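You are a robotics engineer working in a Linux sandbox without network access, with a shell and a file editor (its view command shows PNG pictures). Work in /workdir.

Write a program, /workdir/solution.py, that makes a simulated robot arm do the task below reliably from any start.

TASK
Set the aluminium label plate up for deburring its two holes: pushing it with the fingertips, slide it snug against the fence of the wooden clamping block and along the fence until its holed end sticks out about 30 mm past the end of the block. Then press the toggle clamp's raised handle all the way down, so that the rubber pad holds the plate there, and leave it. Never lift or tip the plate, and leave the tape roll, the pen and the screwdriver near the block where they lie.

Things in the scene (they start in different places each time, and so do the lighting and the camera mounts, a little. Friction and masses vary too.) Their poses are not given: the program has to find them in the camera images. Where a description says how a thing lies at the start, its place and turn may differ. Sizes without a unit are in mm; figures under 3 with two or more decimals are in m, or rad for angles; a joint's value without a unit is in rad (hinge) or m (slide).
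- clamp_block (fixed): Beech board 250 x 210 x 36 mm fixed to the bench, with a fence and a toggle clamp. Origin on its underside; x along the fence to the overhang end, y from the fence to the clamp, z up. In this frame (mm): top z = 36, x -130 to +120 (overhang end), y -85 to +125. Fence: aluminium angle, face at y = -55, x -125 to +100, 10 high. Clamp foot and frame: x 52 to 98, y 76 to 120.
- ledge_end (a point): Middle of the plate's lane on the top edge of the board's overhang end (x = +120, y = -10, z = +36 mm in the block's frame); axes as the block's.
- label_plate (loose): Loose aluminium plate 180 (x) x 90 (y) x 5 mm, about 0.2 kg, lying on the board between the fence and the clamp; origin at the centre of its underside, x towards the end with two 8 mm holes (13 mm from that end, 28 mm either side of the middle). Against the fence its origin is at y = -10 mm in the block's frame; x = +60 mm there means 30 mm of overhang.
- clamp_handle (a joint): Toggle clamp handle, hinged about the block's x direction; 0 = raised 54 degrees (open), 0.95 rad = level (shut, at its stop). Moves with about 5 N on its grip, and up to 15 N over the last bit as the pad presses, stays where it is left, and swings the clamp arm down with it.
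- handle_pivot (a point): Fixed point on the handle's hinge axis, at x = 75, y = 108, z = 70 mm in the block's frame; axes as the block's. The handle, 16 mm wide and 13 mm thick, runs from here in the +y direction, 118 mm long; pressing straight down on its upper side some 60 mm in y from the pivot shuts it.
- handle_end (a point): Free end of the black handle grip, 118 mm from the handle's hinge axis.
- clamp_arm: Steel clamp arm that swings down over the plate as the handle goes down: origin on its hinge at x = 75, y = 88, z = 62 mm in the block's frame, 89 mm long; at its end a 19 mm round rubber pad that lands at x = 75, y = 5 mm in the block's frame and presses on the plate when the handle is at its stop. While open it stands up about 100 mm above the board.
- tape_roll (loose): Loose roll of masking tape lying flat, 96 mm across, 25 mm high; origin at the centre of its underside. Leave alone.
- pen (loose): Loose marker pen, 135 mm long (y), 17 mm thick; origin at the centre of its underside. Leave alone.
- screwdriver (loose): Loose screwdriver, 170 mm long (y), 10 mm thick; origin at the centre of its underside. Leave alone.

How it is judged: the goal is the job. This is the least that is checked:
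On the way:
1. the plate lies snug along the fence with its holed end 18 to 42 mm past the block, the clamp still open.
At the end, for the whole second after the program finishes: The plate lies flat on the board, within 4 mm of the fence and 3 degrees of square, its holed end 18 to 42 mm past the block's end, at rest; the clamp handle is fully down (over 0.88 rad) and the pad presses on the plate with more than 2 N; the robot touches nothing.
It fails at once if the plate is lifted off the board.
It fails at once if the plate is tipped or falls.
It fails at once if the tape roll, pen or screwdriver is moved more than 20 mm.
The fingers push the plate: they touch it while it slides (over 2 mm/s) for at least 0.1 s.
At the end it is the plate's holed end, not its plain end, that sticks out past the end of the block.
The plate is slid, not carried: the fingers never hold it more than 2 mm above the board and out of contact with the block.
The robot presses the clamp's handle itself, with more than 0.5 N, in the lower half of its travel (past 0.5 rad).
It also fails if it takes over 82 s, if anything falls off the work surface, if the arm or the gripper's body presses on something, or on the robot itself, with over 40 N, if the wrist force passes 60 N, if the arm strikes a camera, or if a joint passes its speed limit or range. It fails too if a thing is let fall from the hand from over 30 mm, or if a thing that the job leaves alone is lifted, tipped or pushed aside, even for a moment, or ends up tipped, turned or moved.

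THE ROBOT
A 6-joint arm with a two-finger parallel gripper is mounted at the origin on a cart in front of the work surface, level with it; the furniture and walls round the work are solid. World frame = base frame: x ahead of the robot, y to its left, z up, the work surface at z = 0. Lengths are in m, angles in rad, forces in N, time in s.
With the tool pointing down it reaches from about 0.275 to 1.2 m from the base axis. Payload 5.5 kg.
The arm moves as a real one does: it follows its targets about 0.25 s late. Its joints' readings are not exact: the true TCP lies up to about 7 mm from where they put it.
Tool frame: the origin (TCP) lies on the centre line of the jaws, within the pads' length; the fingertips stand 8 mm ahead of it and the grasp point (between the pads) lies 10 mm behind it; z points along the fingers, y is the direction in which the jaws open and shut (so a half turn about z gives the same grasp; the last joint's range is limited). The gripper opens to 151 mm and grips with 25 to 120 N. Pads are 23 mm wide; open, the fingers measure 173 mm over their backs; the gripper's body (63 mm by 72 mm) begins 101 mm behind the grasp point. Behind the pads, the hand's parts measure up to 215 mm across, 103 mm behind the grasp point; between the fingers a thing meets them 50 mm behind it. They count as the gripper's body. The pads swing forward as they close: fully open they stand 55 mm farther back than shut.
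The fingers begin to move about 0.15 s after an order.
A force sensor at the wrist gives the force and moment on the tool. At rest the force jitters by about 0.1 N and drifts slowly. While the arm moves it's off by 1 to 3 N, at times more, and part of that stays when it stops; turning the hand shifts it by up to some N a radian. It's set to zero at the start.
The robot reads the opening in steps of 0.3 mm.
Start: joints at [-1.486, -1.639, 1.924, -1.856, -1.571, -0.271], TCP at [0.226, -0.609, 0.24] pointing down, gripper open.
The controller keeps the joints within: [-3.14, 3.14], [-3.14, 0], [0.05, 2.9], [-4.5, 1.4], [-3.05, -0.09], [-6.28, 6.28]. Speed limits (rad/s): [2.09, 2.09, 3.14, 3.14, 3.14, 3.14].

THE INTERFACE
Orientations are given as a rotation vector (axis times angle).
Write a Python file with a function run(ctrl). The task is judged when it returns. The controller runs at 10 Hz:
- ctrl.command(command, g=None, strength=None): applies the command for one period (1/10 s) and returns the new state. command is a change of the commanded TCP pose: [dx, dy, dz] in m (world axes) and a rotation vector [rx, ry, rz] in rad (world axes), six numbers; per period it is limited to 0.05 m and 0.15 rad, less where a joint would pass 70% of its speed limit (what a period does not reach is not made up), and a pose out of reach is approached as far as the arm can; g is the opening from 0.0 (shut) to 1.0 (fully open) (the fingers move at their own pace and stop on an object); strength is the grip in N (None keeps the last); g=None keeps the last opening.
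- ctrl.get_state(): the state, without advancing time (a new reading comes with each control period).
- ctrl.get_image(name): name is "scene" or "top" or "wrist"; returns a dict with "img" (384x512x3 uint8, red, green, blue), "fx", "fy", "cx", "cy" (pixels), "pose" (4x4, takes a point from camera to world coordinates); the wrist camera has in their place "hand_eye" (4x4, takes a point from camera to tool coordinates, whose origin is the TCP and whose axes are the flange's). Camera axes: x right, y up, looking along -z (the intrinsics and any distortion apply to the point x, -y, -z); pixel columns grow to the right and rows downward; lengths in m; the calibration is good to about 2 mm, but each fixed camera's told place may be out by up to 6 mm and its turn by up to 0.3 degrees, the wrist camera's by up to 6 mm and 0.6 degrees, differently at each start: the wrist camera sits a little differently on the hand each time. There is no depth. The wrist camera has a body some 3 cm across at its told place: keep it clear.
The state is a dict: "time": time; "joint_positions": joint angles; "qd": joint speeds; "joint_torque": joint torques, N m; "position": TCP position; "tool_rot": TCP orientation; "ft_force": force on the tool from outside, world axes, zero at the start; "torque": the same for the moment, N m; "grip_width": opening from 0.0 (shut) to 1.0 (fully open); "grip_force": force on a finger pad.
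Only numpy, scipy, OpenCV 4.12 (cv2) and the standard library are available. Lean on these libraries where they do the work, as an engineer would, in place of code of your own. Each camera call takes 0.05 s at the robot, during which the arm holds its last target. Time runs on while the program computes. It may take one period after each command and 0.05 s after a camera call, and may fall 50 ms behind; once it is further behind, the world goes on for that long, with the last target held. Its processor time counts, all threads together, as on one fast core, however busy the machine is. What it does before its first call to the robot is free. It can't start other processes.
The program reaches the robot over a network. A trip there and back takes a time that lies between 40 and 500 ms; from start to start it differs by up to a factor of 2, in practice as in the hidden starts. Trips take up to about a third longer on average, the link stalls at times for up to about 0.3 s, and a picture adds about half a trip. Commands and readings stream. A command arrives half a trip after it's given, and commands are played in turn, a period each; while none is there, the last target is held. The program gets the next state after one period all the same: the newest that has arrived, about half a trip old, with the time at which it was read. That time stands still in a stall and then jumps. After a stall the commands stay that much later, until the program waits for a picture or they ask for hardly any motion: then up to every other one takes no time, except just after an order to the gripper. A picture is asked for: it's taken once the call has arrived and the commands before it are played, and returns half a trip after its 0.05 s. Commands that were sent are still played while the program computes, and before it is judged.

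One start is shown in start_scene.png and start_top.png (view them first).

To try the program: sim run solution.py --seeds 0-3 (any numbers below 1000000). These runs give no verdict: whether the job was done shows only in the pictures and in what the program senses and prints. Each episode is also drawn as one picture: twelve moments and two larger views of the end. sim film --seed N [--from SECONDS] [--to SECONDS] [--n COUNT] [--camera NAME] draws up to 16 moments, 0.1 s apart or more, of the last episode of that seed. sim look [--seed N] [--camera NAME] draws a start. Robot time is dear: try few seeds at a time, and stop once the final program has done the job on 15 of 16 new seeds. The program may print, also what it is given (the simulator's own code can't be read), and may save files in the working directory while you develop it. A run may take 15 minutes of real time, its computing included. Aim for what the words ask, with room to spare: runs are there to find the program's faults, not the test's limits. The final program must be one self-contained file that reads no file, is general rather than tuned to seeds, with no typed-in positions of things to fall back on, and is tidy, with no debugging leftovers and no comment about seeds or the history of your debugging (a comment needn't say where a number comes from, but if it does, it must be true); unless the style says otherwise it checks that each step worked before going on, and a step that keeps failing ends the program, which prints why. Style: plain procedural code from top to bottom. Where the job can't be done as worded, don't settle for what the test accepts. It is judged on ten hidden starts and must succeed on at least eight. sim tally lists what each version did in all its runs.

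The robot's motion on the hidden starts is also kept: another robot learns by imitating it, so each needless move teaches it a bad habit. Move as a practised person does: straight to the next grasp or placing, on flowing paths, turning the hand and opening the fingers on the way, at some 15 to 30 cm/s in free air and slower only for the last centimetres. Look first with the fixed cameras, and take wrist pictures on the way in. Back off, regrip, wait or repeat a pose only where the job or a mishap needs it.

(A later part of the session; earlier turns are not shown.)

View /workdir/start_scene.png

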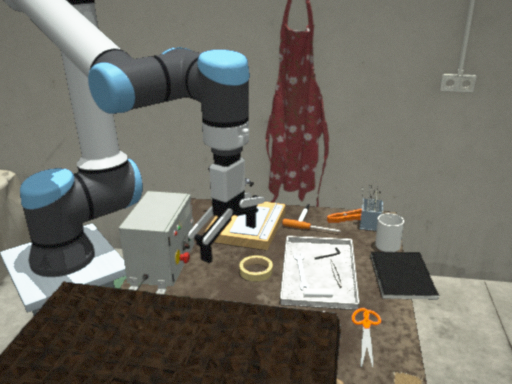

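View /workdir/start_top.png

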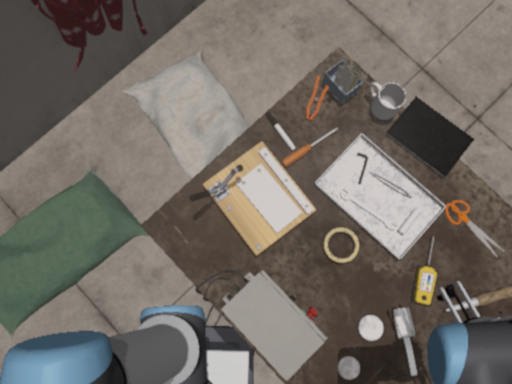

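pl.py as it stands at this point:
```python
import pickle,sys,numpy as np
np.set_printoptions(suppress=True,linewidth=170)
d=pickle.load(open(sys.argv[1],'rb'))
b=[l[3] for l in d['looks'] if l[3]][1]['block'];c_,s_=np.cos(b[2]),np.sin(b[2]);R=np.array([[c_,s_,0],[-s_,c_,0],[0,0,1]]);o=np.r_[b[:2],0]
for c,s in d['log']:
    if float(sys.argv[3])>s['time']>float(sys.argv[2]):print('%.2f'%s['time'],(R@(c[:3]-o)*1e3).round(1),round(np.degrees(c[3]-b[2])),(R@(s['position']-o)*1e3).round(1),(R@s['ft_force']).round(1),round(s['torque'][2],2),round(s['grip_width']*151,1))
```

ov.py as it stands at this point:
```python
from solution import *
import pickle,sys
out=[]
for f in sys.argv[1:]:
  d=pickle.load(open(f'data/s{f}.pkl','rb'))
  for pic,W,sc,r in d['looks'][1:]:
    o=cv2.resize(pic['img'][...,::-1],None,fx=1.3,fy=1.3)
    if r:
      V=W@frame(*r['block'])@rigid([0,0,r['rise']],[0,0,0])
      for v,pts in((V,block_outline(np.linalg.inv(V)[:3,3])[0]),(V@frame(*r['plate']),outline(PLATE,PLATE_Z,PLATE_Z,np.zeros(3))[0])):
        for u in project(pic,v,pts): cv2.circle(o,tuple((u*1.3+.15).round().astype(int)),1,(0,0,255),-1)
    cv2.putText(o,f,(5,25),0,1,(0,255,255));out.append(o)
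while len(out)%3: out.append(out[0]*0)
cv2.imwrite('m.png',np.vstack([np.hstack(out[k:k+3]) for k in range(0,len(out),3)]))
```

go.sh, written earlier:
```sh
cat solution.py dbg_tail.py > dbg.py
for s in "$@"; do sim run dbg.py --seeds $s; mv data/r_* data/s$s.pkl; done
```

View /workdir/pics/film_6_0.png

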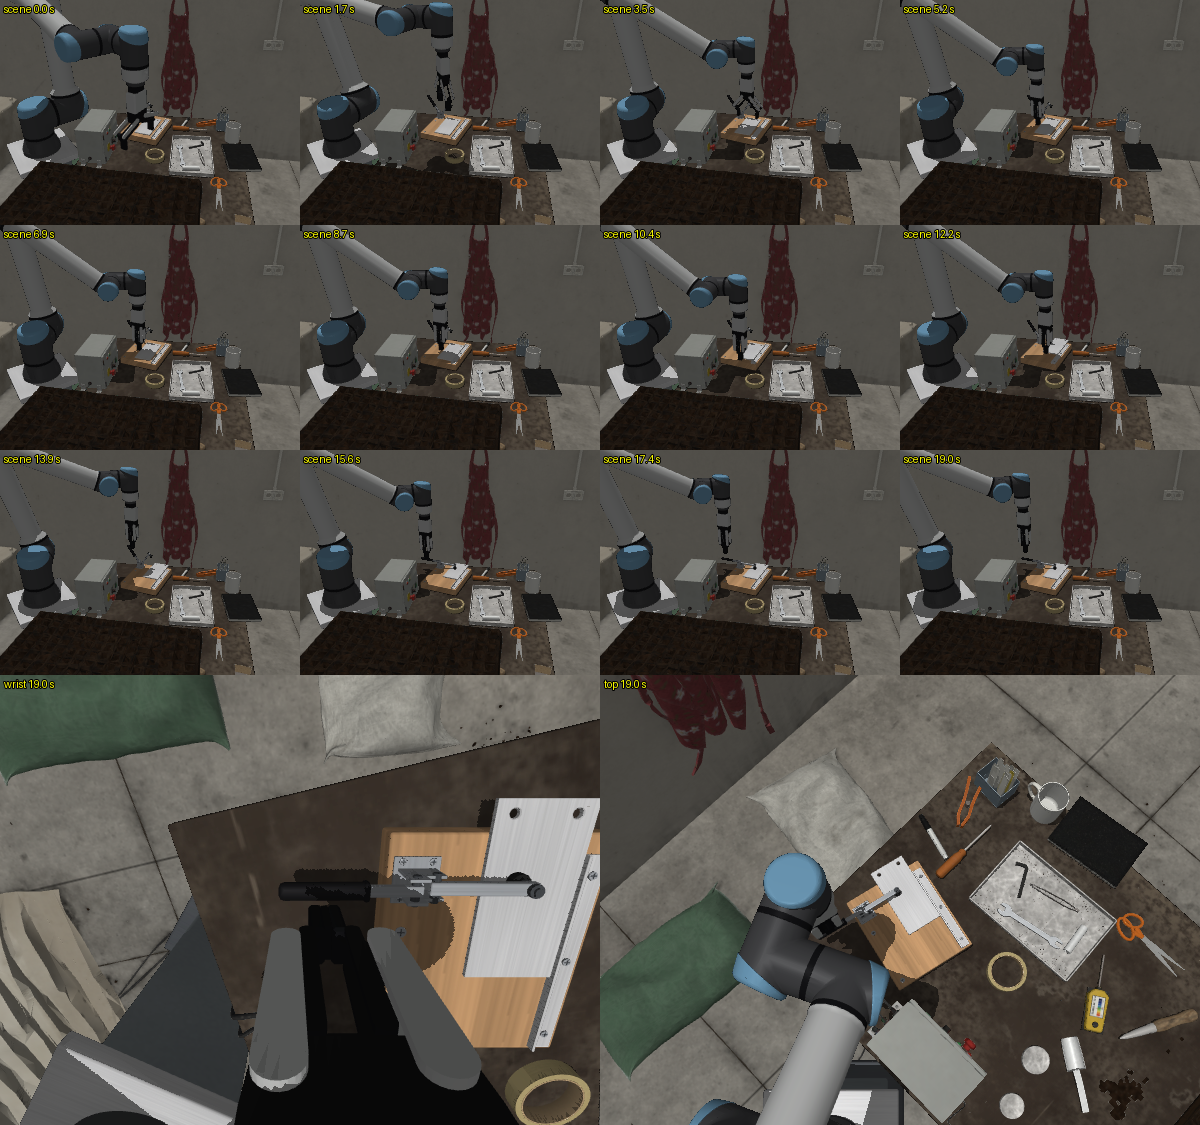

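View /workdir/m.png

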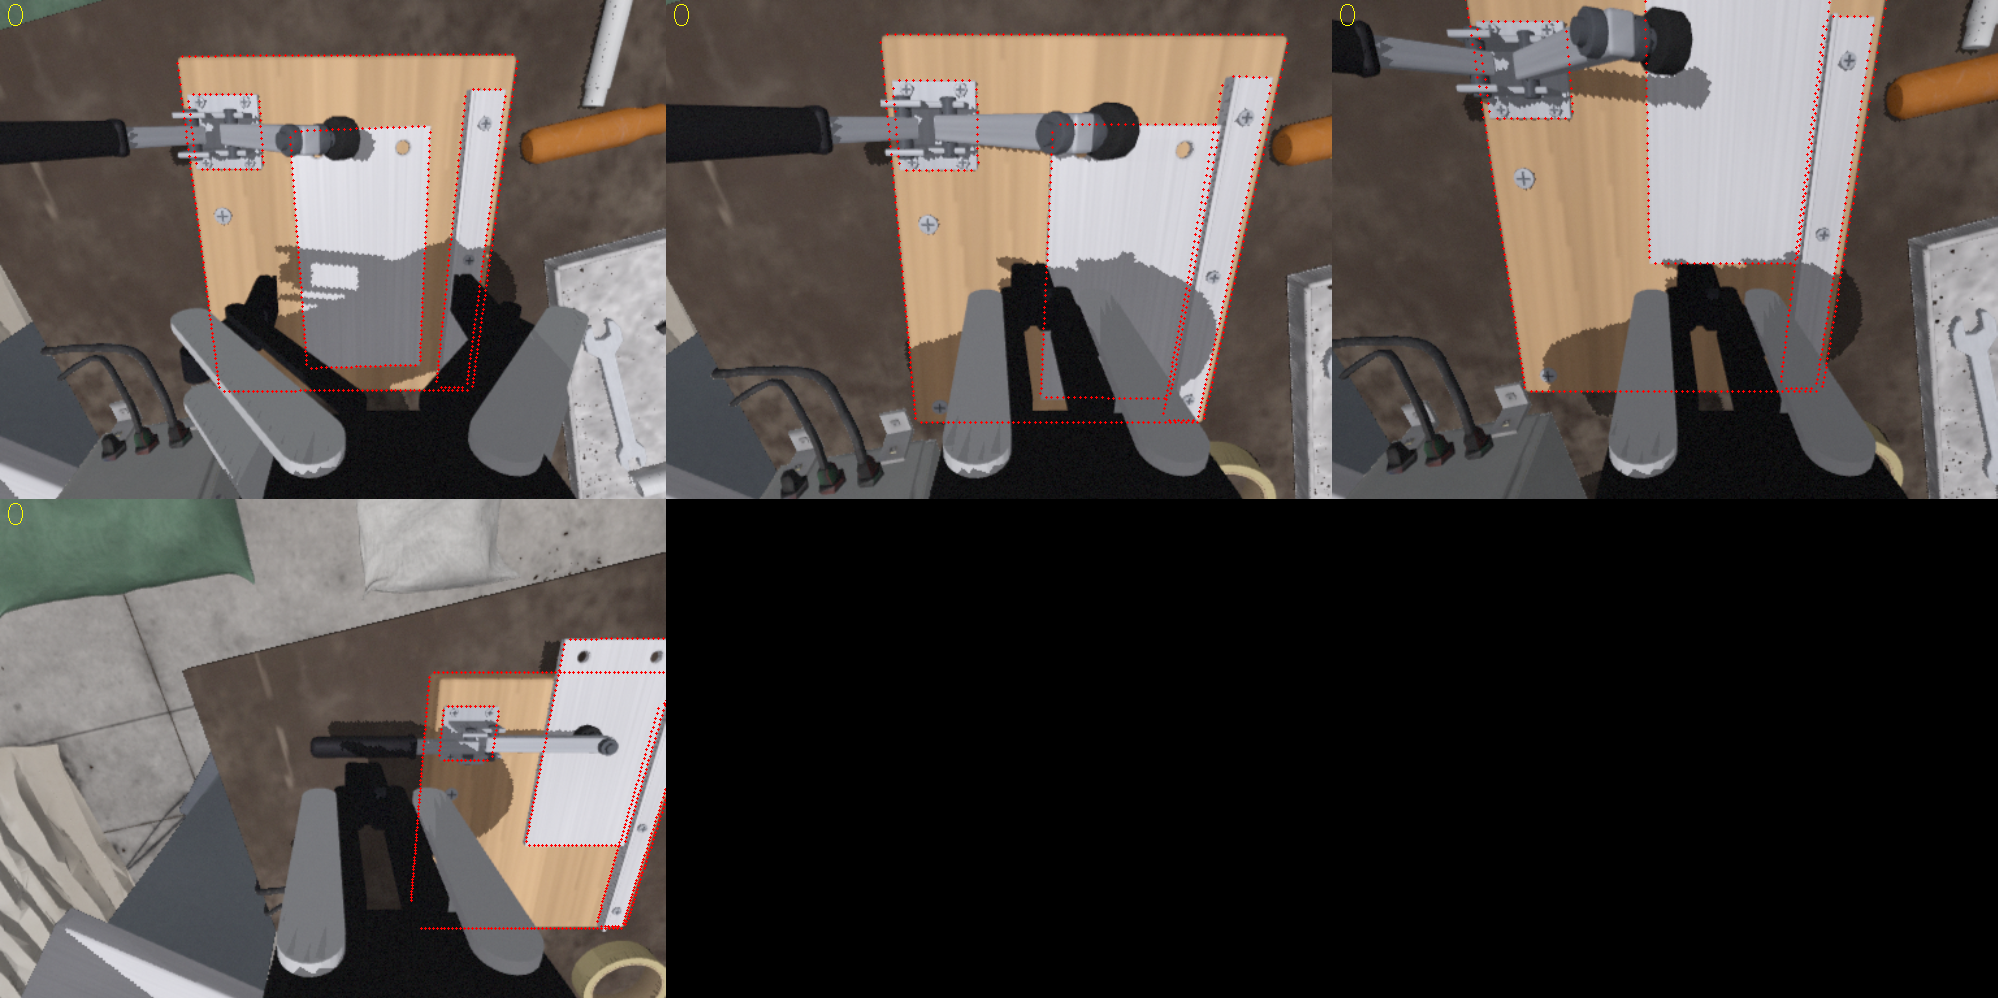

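```bash
cd /workdir; bash go.sh 2; python3 pl.py data/s2.pkl 3 16; python3 ov.py 2; sim film --seed 2 --from 5 --to 14 --n 12 --camera wrist
```

```text
seed 2: ran (26.59 s, 0.19 s of it while the program computed)
  peaks (forces smoothed over 0.04 s; joint_speed as a share of its limit): {'wrist_N': 26.93, 'joint_speed': 0.38}
  printed:
    t 0 (array([ 0.5326, -0.1315,  0.5824]), array([-0.0292,  0.0142, -0.015 ]), np.float64(0.0094), array([0.0008, 0.0729], dtype=float32))
    he [ 3.7093 -1.1803  1.2009]
    t 3.4 (array([ 0.5321, -0.1343,  0.5804]), array([-0.0288,  0.0144, -0.0219]), np.float64(0.002), array([0.002 , 0.1853], dtype=float32))
    creep 4.7 5.3 contact-start [ 0.  -0.  -0.8] [-1.2  0.6  3.5]
    t 12.1 (array([ 0.5302, -0.1358,  0.5826]), array([-0.0241,  0.0233,  0.0889]), np.float64(0.0037), array([0.1849, 0.0001], dtype=float32))
    creep 14.8 15.2 contact-start [ 0.2 -0.2 -0.1] [-2.   3.   2.1]
    t 15.3 (array([ 0.5305, -0.1362,  0.5805]), array([-0.0282, -0.0095, -0.0004]), np.float64(0.0028), array([0.2173, 0.    ], dtype=float32))
    at the fence: overhang -58.2 mm, gap to the fence 0.5 mm, -0.0 degrees off square
    t 19.2 (array([ 0.5312, -0.1363,  0.5814]), array([ 0.058 , -0.0092, -0.0032]), np.float64(0.0015), array([0.    , 0.0003], dtype=float32))
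    plate set: overhang 28.0 mm, gap to the fence 1.1 mm, -0.2 degrees off square
    creep 22.8 24.1 contact-start [-0.8  0.2 -1.4] [ 8.2 -1.  23.6]
    t 25.0 (array([ 0.53  , -0.1356,  0.5817]), array([ 0.0597, -0.0097, -0.0016]), np.float64(0.0054), array([0.0431, 0.0031], dtype=float32))
    plate clamped: overhang 29.7 mm, gap to the fence 0.5 mm, -0.1 degrees off square
seed 2 drawn, picture: /workdir/pics/film_7_2.png
1 run
3.01 [-27.3  16.2 100. ] -181 [-32.8  11.8 135.7] [-0.6  0.1 -0.5] 0.01 101.1
3.11 [-27.3  16.2 100. ] -181 [-30.   13.8 117.2] [ 0.7  0.2 -0.9] 0.0 101.1
3.21 [-27.3  16.2 100. ] -181 [-28.6  15.1 104.3] [-0.8 -0.6 -1. ] 0.0 101.1
3.31 [-27.3  16.2 100. ] -181 [-28.   15.7  97.1] [-0.4 -1.1 -0.1] 0.0 101.1
3.41 [-27.3  16.2 100. ] -181 [-27.6  16.   93.4] [ 0.1 -0.1  0. ] -0.01 101.1
3.65 [-27.6  15.9  96.3] -181 [-27.4  16.2  90.6] [-0.3 -0.7  0.3] -0.0 101.1
3.74 [-28.1  15.3  89. ] -181 [-27.4  16.1  90. ] [-0.3 -0.6  0.5] 0.0 101.1
3.84 [-28.6  14.7  77.9] -181 [-27.4  15.9  87.9] [-0.4  0.2  1.4] 0.0 101.1
3.94 [-28.8  14.4  63.2] -181 [-27.7  15.5  83.3] [ 0.8 -0.1  1. ] 0.0 101.1
4.05 [-28.8  14.4  52.1] -181 [-28.   14.9  74.8] [ 0.8 -1.9 -0.1] 0.0 101.1
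4.15 [-28.8  14.4  44.7] -181 [-28.3  14.5  64.3] [-1.1  0.4  0.4] -0.0 101.1
4.25 [-28.8  14.4  41. ] -181 [-28.5  14.4  53.5] [ 0.4 -0.2  0.1] 0.01 101.1
4.35 [-28.8  14.4  41. ] -181 [-28.7  14.4  44.4] [-0.3  0.1 -0.8] -0.0 101.1
4.45 [-28.8  14.4  41. ] -181 [-28.8  14.5  38.2] [ 0.5  0.5 -0.2] -0.0 101.1
4.55 [-28.8  14.4  41. ] -181 [-28.8  14.5  34.5] [-0.1  0.2  0. ] -0.0 101.1
4.65 [-28.8  14.4  41. ] -181 [-28.9  14.5  32.7] [-0.1 -0.4  0.4] -0.0 101.1
4.73 [-28.8  14.4  40.7] -181 [-28.8  14.5  32. ] [ 0.2 -0.5  0.6] -0.0 101.1
4.73 [-28.8  14.4  40.4] -181 [-28.8  14.5  32. ] [ 0.2 -0.5  0.6] -0.0 101.1
4.95 [-28.8  14.4  40.4] -181 [-28.8  14.4  31.1] [ 0.  -0.3  0.1] 0.01 101.1
5.05 [-28.8  14.4  40.1] -181 [-28.8  14.4  30.9] [-0.  -0.2  0.2] -0.0 101.1
5.15 [-28.8  14.4  39.8] -181 [-28.8  14.4  30.8] [-0.1 -0.4  0.1] 0.0 101.1
5.25 [-28.8  14.4  39.5] -181 [-28.8  14.4  30.5] [ 0.1 -0.3  0.3] 0.0 101.1
5.35 [-28.8  14.4  39.2] -181 [-28.8  14.4  30.2] [-0.7  1.2  3.5] -0.04 101.1
5.45 [-28.8  14.4  42.2] -181 [-28.8  14.3  30.1] [-2.9  6.1 12.4] -0.17 101.1
5.55 [-28.8  14.4  42.2] -181 [-28.8  14.3  30.2] [-2.4  4.8  8.3] -0.11 101.1
5.65 [-28.8  14.4  42.2] -181 [-28.8  14.4  30.7] [-0.1  0.1  0.1] -0.0 101.1
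5.74 [-28.8  14.4  42.2] -181 [-28.8  14.4  31.4] [-0.1 -0.4  0.5] 0.0 101.1
5.85 [-28.8  14.4  42.2] -182 [-28.8  14.4  31.8] [-0.5 -0.4  0.5] 0.01 101.1
5.95 [-28.8  14.4  42.2] -185 [-28.8  14.4  32.1] [-0.4 -0.   0.3] 0.01 101.1
6.05 [-28.8  14.4  42.2] -188 [-28.8  14.4  32.2] [-0.5  0.4  0.7] 0.01 101.1
6.15 [-28.8  14.4  42.2] -193 [-28.8  14.4  32.2] [0.1 0.4 0. ] 0.0 101.1
6.25 [-28.8  14.4  42.2] -197 [-28.8  14.5  32.2] [-0.5 -0.8  0.2] -0.0 101.1
6.35 [-27.7  18.3  42.2] -202 [-28.8  14.4  32.3] [ 0.3  0.8 -0.1] 0.0 101.1
6.45 [-26.5  22.8  42.2] -206 [-28.7  14.8  32.3] [ 0.  -0.7  0.6] 0.01 101.1
6.55 [-25.6  27.1  42.2] -211 [-28.2  16.3  32.3] [ 0.7 -1.5 -0.5] 0.02 101.1
6.65 [-25.   31.1  42.2] -215 [-27.5  19.2  32.3] [-0.9 -0.9 -1.4] 0.01 101.1
6.75 [-24.5  34.7  42.2] -220 [-26.6  22.8  32.3] [ 1.3 -0.8 -0.2] 0.01 101.1
6.85 [-24.2  38.   42.2] -224 [-25.8  26.6  32.3] [ 0.4 -0.8  0.4] 0.01 101.1
6.95 [-24.1  40.9  42.2] -229 [-25.2  30.4  32.3] [ 0.  -0.3  0.2] 0.02 101.1
7.05 [-24.   43.4  42.2] -234 [-24.8  33.9  32.3] [ 0.1  0.3 -0.2] 0.02 101.1
7.15 [-24.   45.6  42.2] -238 [-24.4  37.2  32.3] [ 0.9 -1.   0.6] 0.02 101.1
7.25 [-24.5  47.6  42.2] -243 [-24.2  40.1  32.3] [-1.  -0.3  0.5] 0.03 101.1
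7.35 [-25.5  49.6  42.2] -247 [-24.2  42.7  32.3] [-0.8  0.9 -0.4] 0.02 101.1
7.45 [-26.8  51.2  42.2] -252 [-24.4  45.   32.3] [-0.3 -0.8 -0.1] 0.02 101.1
7.55 [-28.3  52.4  42.2] -256 [-24.9  47.1  32.3] [-0.  -0.7  0.3] 0.01 101.1
7.65 [-29.7  53.   42.2] -261 [-25.8  49.   32.3] [-0.6 -0.6  0. ] 0.01 101.1
7.75 [-31.1  52.9  42.2] -265 [-27.   50.6  32.3] [-0.  -0.3 -1. ] 0.02 101.1
7.85 [-32.6  52.8  42.2] -270 [-28.2  51.7  32.3] [-1.6 -0.4 -0.2] 0.02 101.1
7.94 [-34.3  52.5  42.2] -275 [-29.5  52.3  32.3] [-0.9  0.2  0. ] 0.02 101.1
8.05 [-36.   52.2  42.2] -279 [-31.   52.5  32.3] [0.5 0.6 0.8] 0.02 101.1
8.15 [-37.8  52.   42.2] -284 [-32.5  52.5  32.3] [-0.4 -0.8  0.6] 0.02 101.1
8.25 [-39.5  52.   42.2] -288 [-34.2  52.4  32.3] [0.3 0.4 0.1] 0.01 101.1
8.35 [-41.4  52.1  42.2] -293 [-35.8  52.2  32.3] [0.2 0.4 0.2] 0.02 101.1
8.45 [-43.4  52.4  42.2] -297 [-37.6  52.1  32.3] [ 0.6 -1.6 -0.4] 0.01 101.1
8.55 [-45.4  52.6  42.2] -302 [-39.4  52.1  32.3] [ 0.8 -0.1 -0.4] 0.02 101.1
8.65 [-47.2  52.9  42.2] -306 [-41.3  52.2  32.3] [ 0.1 -0.6  0.2] 0.01 101.1
8.74 [-48.7  53.   42.2] -311 [-43.   52.3  32.3] [ 1.1 -0.6 -0.8] 0.01 101.1
8.85 [-50.   52.8  42.2] -315 [-45.1  52.6  32.3] [-0.4  0.2  0.8] 0.02 101.1
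8.95 [-51.2  51.8  42.2] -320 [-46.8  52.7  32.3] [-0.6  0.5 -0.6] 0.02 101.1
9.04 [-52.4  50.3  42.2] -325 [-48.2  52.7  32.3] [-0.3  0.2  0.4] 0.02 101.1
9.15 [-53.3  48.5  42.2] -329 [-49.7  52.3  32.3] [-0.  -1.2 -0.5] 0.02 101.1
9.25 [-53.9  46.5  42.2] -334 [-50.9  51.4  32.3] [ 0.8  0.5 -0.4] 0.03 101.1
9.35 [-53.9  44.3  42.2] -338 [-52.   50.1  32.2] [1.  0.2 1. ] 0.02 101.1
9.45 [-53.3  41.4  42.2] -343 [-52.9  48.4  32.3] [0.3 0.  0.4] 0.02 101.1
9.55 [-52.   37.7  42.2] -347 [-53.3  46.5  32.2] [ 0.3 -0.1 -0.7] 0.02 101.1
9.62 [-50.2  33.9  42.2] -352 [-53.4  44.9  32.2] [-0.7  0.3 -0.5] 0.03 101.1
9.74 [-48.2  30.3  42.2] -356 [-52.8  41.4  32.2] [ 0.2 -0.4 -0.8] 0.02 101.1
9.85 [-45.7  27.2  42.2] -361 [-51.7  38.   32.3] [ 0.1  0.4 -0.4] 0.01 101.1
9.95 [-42.1  24.1  42.2] -366 [-50.4  35.1  32.3] [-0.8 -0.1 -0.2] 0.02 101.1
10.05 [-37.7  21.2  42.2] -370 [-48.7  32.1  32.2] [-0.1  0.4  1. ] 0.02 101.1
10.15 [-34.   19.1  42.2] -373 [-46.4  28.9  32.3] [-0.8  0.4 -0.7] 0.01 101.1
10.25 [-31.3  17.7  42.2] -376 [-43.3  25.9  32.3] [-1.3 -1.1  0.1] 0.01 101.1
10.35 [-30.   17.   42.2] -377 [-39.8  23.1  32.3] [-0.3 -0.  -0.5] 0.01 101.1
10.45 [-30.   17.   42.2] -376 [-36.4  20.8  32.3] [-2.6  0.5  0.2] 0.17 101.1
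10.55 [-30.   17.   42.3] -375 [-33.7  19.1  32.3] [0.1 0.1 0.2] 0.01 101.1
10.65 [-30.   17.   42.7] -373 [-31.9  18.   32.3] [0.4 0.  0.1] 0.02 101.1
10.74 [-30.  17.  44.] -370 [-31.   17.5  32.3] [0.  0.3 0.4] 0.01 101.1
10.85 [-30.   17.   52.3] -368 [-30.5  17.3  32.4] [-0.4 -0.4 -0.4] -0.02 101.1
10.95 [-30.   17.   66.2] -368 [-30.3  17.3  32.9] [-0.1 -0.6 -2.4] -0.01 101.1
11.04 [-30.   21.6  75.4] -368 [-30.2  17.4  35.2] [-0.1 -0.1 -2.6] -0.0 101.1
11.15 [-30.   27.8  77.8] -366 [-30.2  17.4  42. ] [ 0.   0.6 -2.7] 0.01 101.1
11.25 [-30.  34.  79.] -365 [-30.1  18.2  51.8] [-0.8 -0.2 -0.3] -0.01 97.2
11.35 [-30.   40.2  79.5] -364 [-29.9  21.   61.8] [-1.1 -0.2 -0.9] 0.0 86.9
11.45 [-30.   46.4  79.7] -363 [-29.8  25.6  69.8] [ 0.1 -0.2  0.8] -0.01 73.2
11.55 [-30.   52.7  79.7] -362 [-29.9  31.1  76. ] [-0.1 -0.4  0.4] -0.0 59.2
11.65 [-30.   57.3  79.5] -361 [-29.9  37.   80.4] [-0.2 -0.6 -0.4] -0.01 45.3
11.75 [-30.   60.4  79.3] -360 [-29.9  43.   83.4] [0.8 0.  0.6] 0.01 31.3
11.85 [-30.   62.   79.2] -360 [-29.9  48.8  85.3] [-0.  -1.   0.6] 0.0 17.3
11.95 [-30.   62.   79.2] -360 [-29.9  53.6  86.3] [ 0.2 -0.1  1.4] -0.0 6.7
12.05 [-30.   62.   79.2] -360 [-30.   57.3  86.8] [ 0.1 -0.2  0. ] 0.0 0.6
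12.14 [-30.   62.   79.2] -360 [-30.   59.5  87. ] [ 0.2  0.3 -0.7] -0.0 0.0
12.45 [-30.3  64.6  77.8] -360 [-30.   61.8  87.2] [ 0.1 -0.4 -0.1] -0.0 0.0
12.55 [-30.8  69.7  74.7] -360 [-30.   62.2  87. ] [-0.  -0.8 -0.1] -0.0 0.0
12.65 [-31.5  77.   69.6] -360 [-30.2  63.9  86.1] [-0.3 -0.8  0.6] 0.0 0.0
12.75 [-32.1  83.8  60.1] -360 [-30.5  67.3  84. ] [ 0.7 -0.7  0.8] -0.0 0.0
12.85 [-32.1  83.8  51.2] -360 [-30.9  72.4  79.9] [0.6 0.9 1.4] -0.01 -0.0
12.95 [-32.1  83.8  45.2] -360 [-31.4  77.4  73.5] [-0.1 -0.5  0.5] -0.0 0.0
13.05 [-32.1  83.8  42.2] -360 [-31.8  80.5  66.3] [0.5 0.5 0. ] 0.0 0.0
13.15 [-32.1  83.8  42.2] -360 [-32.   82.2  59.8] [ 0.2 -0.4  0.2] -0.01 0.0
13.25 [-32.1  83.8  42.2] -360 [-32.1  83.1  55.3] [0.3 0.8 0.1] 0.0 0.0
13.35 [-32.1  83.8  42.2] -360 [-32.1  83.5  52.7] [ 0.  -0.  -0.7] -0.0 0.0
13.45 [-32.1  83.8  42.2] -360 [-32.2  83.6  51.4] [-0.6 -0.   0. ] -0.0 0.0
13.55 [-32.1  83.8  42.2] -360 [-32.2  83.7  50.8] [-0.4  0.1  0. ] -0.01 0.0
13.65 [-32.1  82.2  42.2] -360 [-32.2  83.8  50.5] [-0.1 -0.   0.2] 0.0 0.0
13.75 [-32.1  79.   42.2] -360 [-32.2  83.5  50.3] [-0.1  0.  -0.1] 0.0 0.0
13.85 [-32.1  74.3  42.2] -360 [-32.2  82.6  50.3] [-0.1 -0.3 -0.3] 0.0 0.0
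13.95 [-32.1  69.5  42.2] -360 [-32.2  80.6  50.2] [ 0.1  0.4 -0. ] 0.0 -0.0
14.05 [-32.1  64.7  42.2] -360 [-32.1  77.4  50.2] [0.1 1.  0.2] 0.01 -0.0
14.15 [-32.1  60.   42.2] -360 [-32.1  73.4  50.2] [0.6 0.3 0.3] -0.0 -0.0
14.25 [-32.1  55.2  42.2] -360 [-32.1  69.1  50.2] [ 0.   0.7 -0.2] 0.0 -0.0
14.34 [-32.1  50.5  42.2] -360 [-32.1  64.9  50.2] [ 0.6  0.8 -0.9] -0.0 -0.0
14.45 [-32.1  47.3  42.2] -360 [-32.1  59.8  50.2] [-0.1  0.6  0. ] 0.0 -0.0
14.55 [-32.1  45.7  42.2] -360 [-32.1  55.3  50.2] [-0.5  0.9 -0.6] 0.01 -0.0
14.65 [-32.1  45.7  42.2] -360 [-32.1  51.5  50.3] [0.8 1.2 0.6] 0.02 -0.0
14.75 [-32.1  45.7  42.2] -360 [-32.   48.8  50.2] [0.4 0.2 0.5] 0.01 -0.0
14.85 [-32.1  45.7  42.2] -360 [-32.   47.3  50.2] [0.1 0.7 0. ] 0.01 -0.0
14.95 [-32.1  45.3  42.2] -360 [-32.1  46.5  50.2] [-0.1  0.8  0.4] 0.0 -0.0
15.05 [-32.1  44.9  42.2] -360 [-32.   46.   50.2] [0.2 1.  0.5] 0.01 -0.0
15.15 [-32.1  44.5  42.2] -360 [-32.1  45.7  50.2] [0.1 1.3 0.7] -0.0 -0.0
15.25 [-32.1  44.1  42.2] -360 [-32.1  45.4  50.1] [-0.1  3.6  2.1] -0.0 -0.0
15.35 [-32.1  48.1  42.2] -360 [-32.1  45.3  50.1] [-0.2  6.4  4.5] 0.0 -0.0
15.59 [-32.9  47.8  46.9] -360 [-32.1  46.5  50.2] [-0.1  0.5  0.3] -0.01 -0.0
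15.69 [-38.8  45.7  53.9] -360 [-32.2  47.3  50.7] [ 0.2  0.6 -0. ] -0.0 -0.0
15.79 [-51.4  41.1  59.1] -360 [-33.3  47.4  53.2] [0.3 0.9 0.1] -0.0 0.0
15.89 [-64.8  36.3  61.3] -360 [-37.   46.1  57.4] [1.5 0.4 0.4] 0.0 0.0
15.99 [-78.3  31.4  62.1] -360 [-44.5  43.3  62. ] [-0.2 -0.5  0.3] 0.0 0.0
picture: /workdir/pics/part_1_2.png
```

View /workdir/pics/part_1_2.png

View /workdir/m.png

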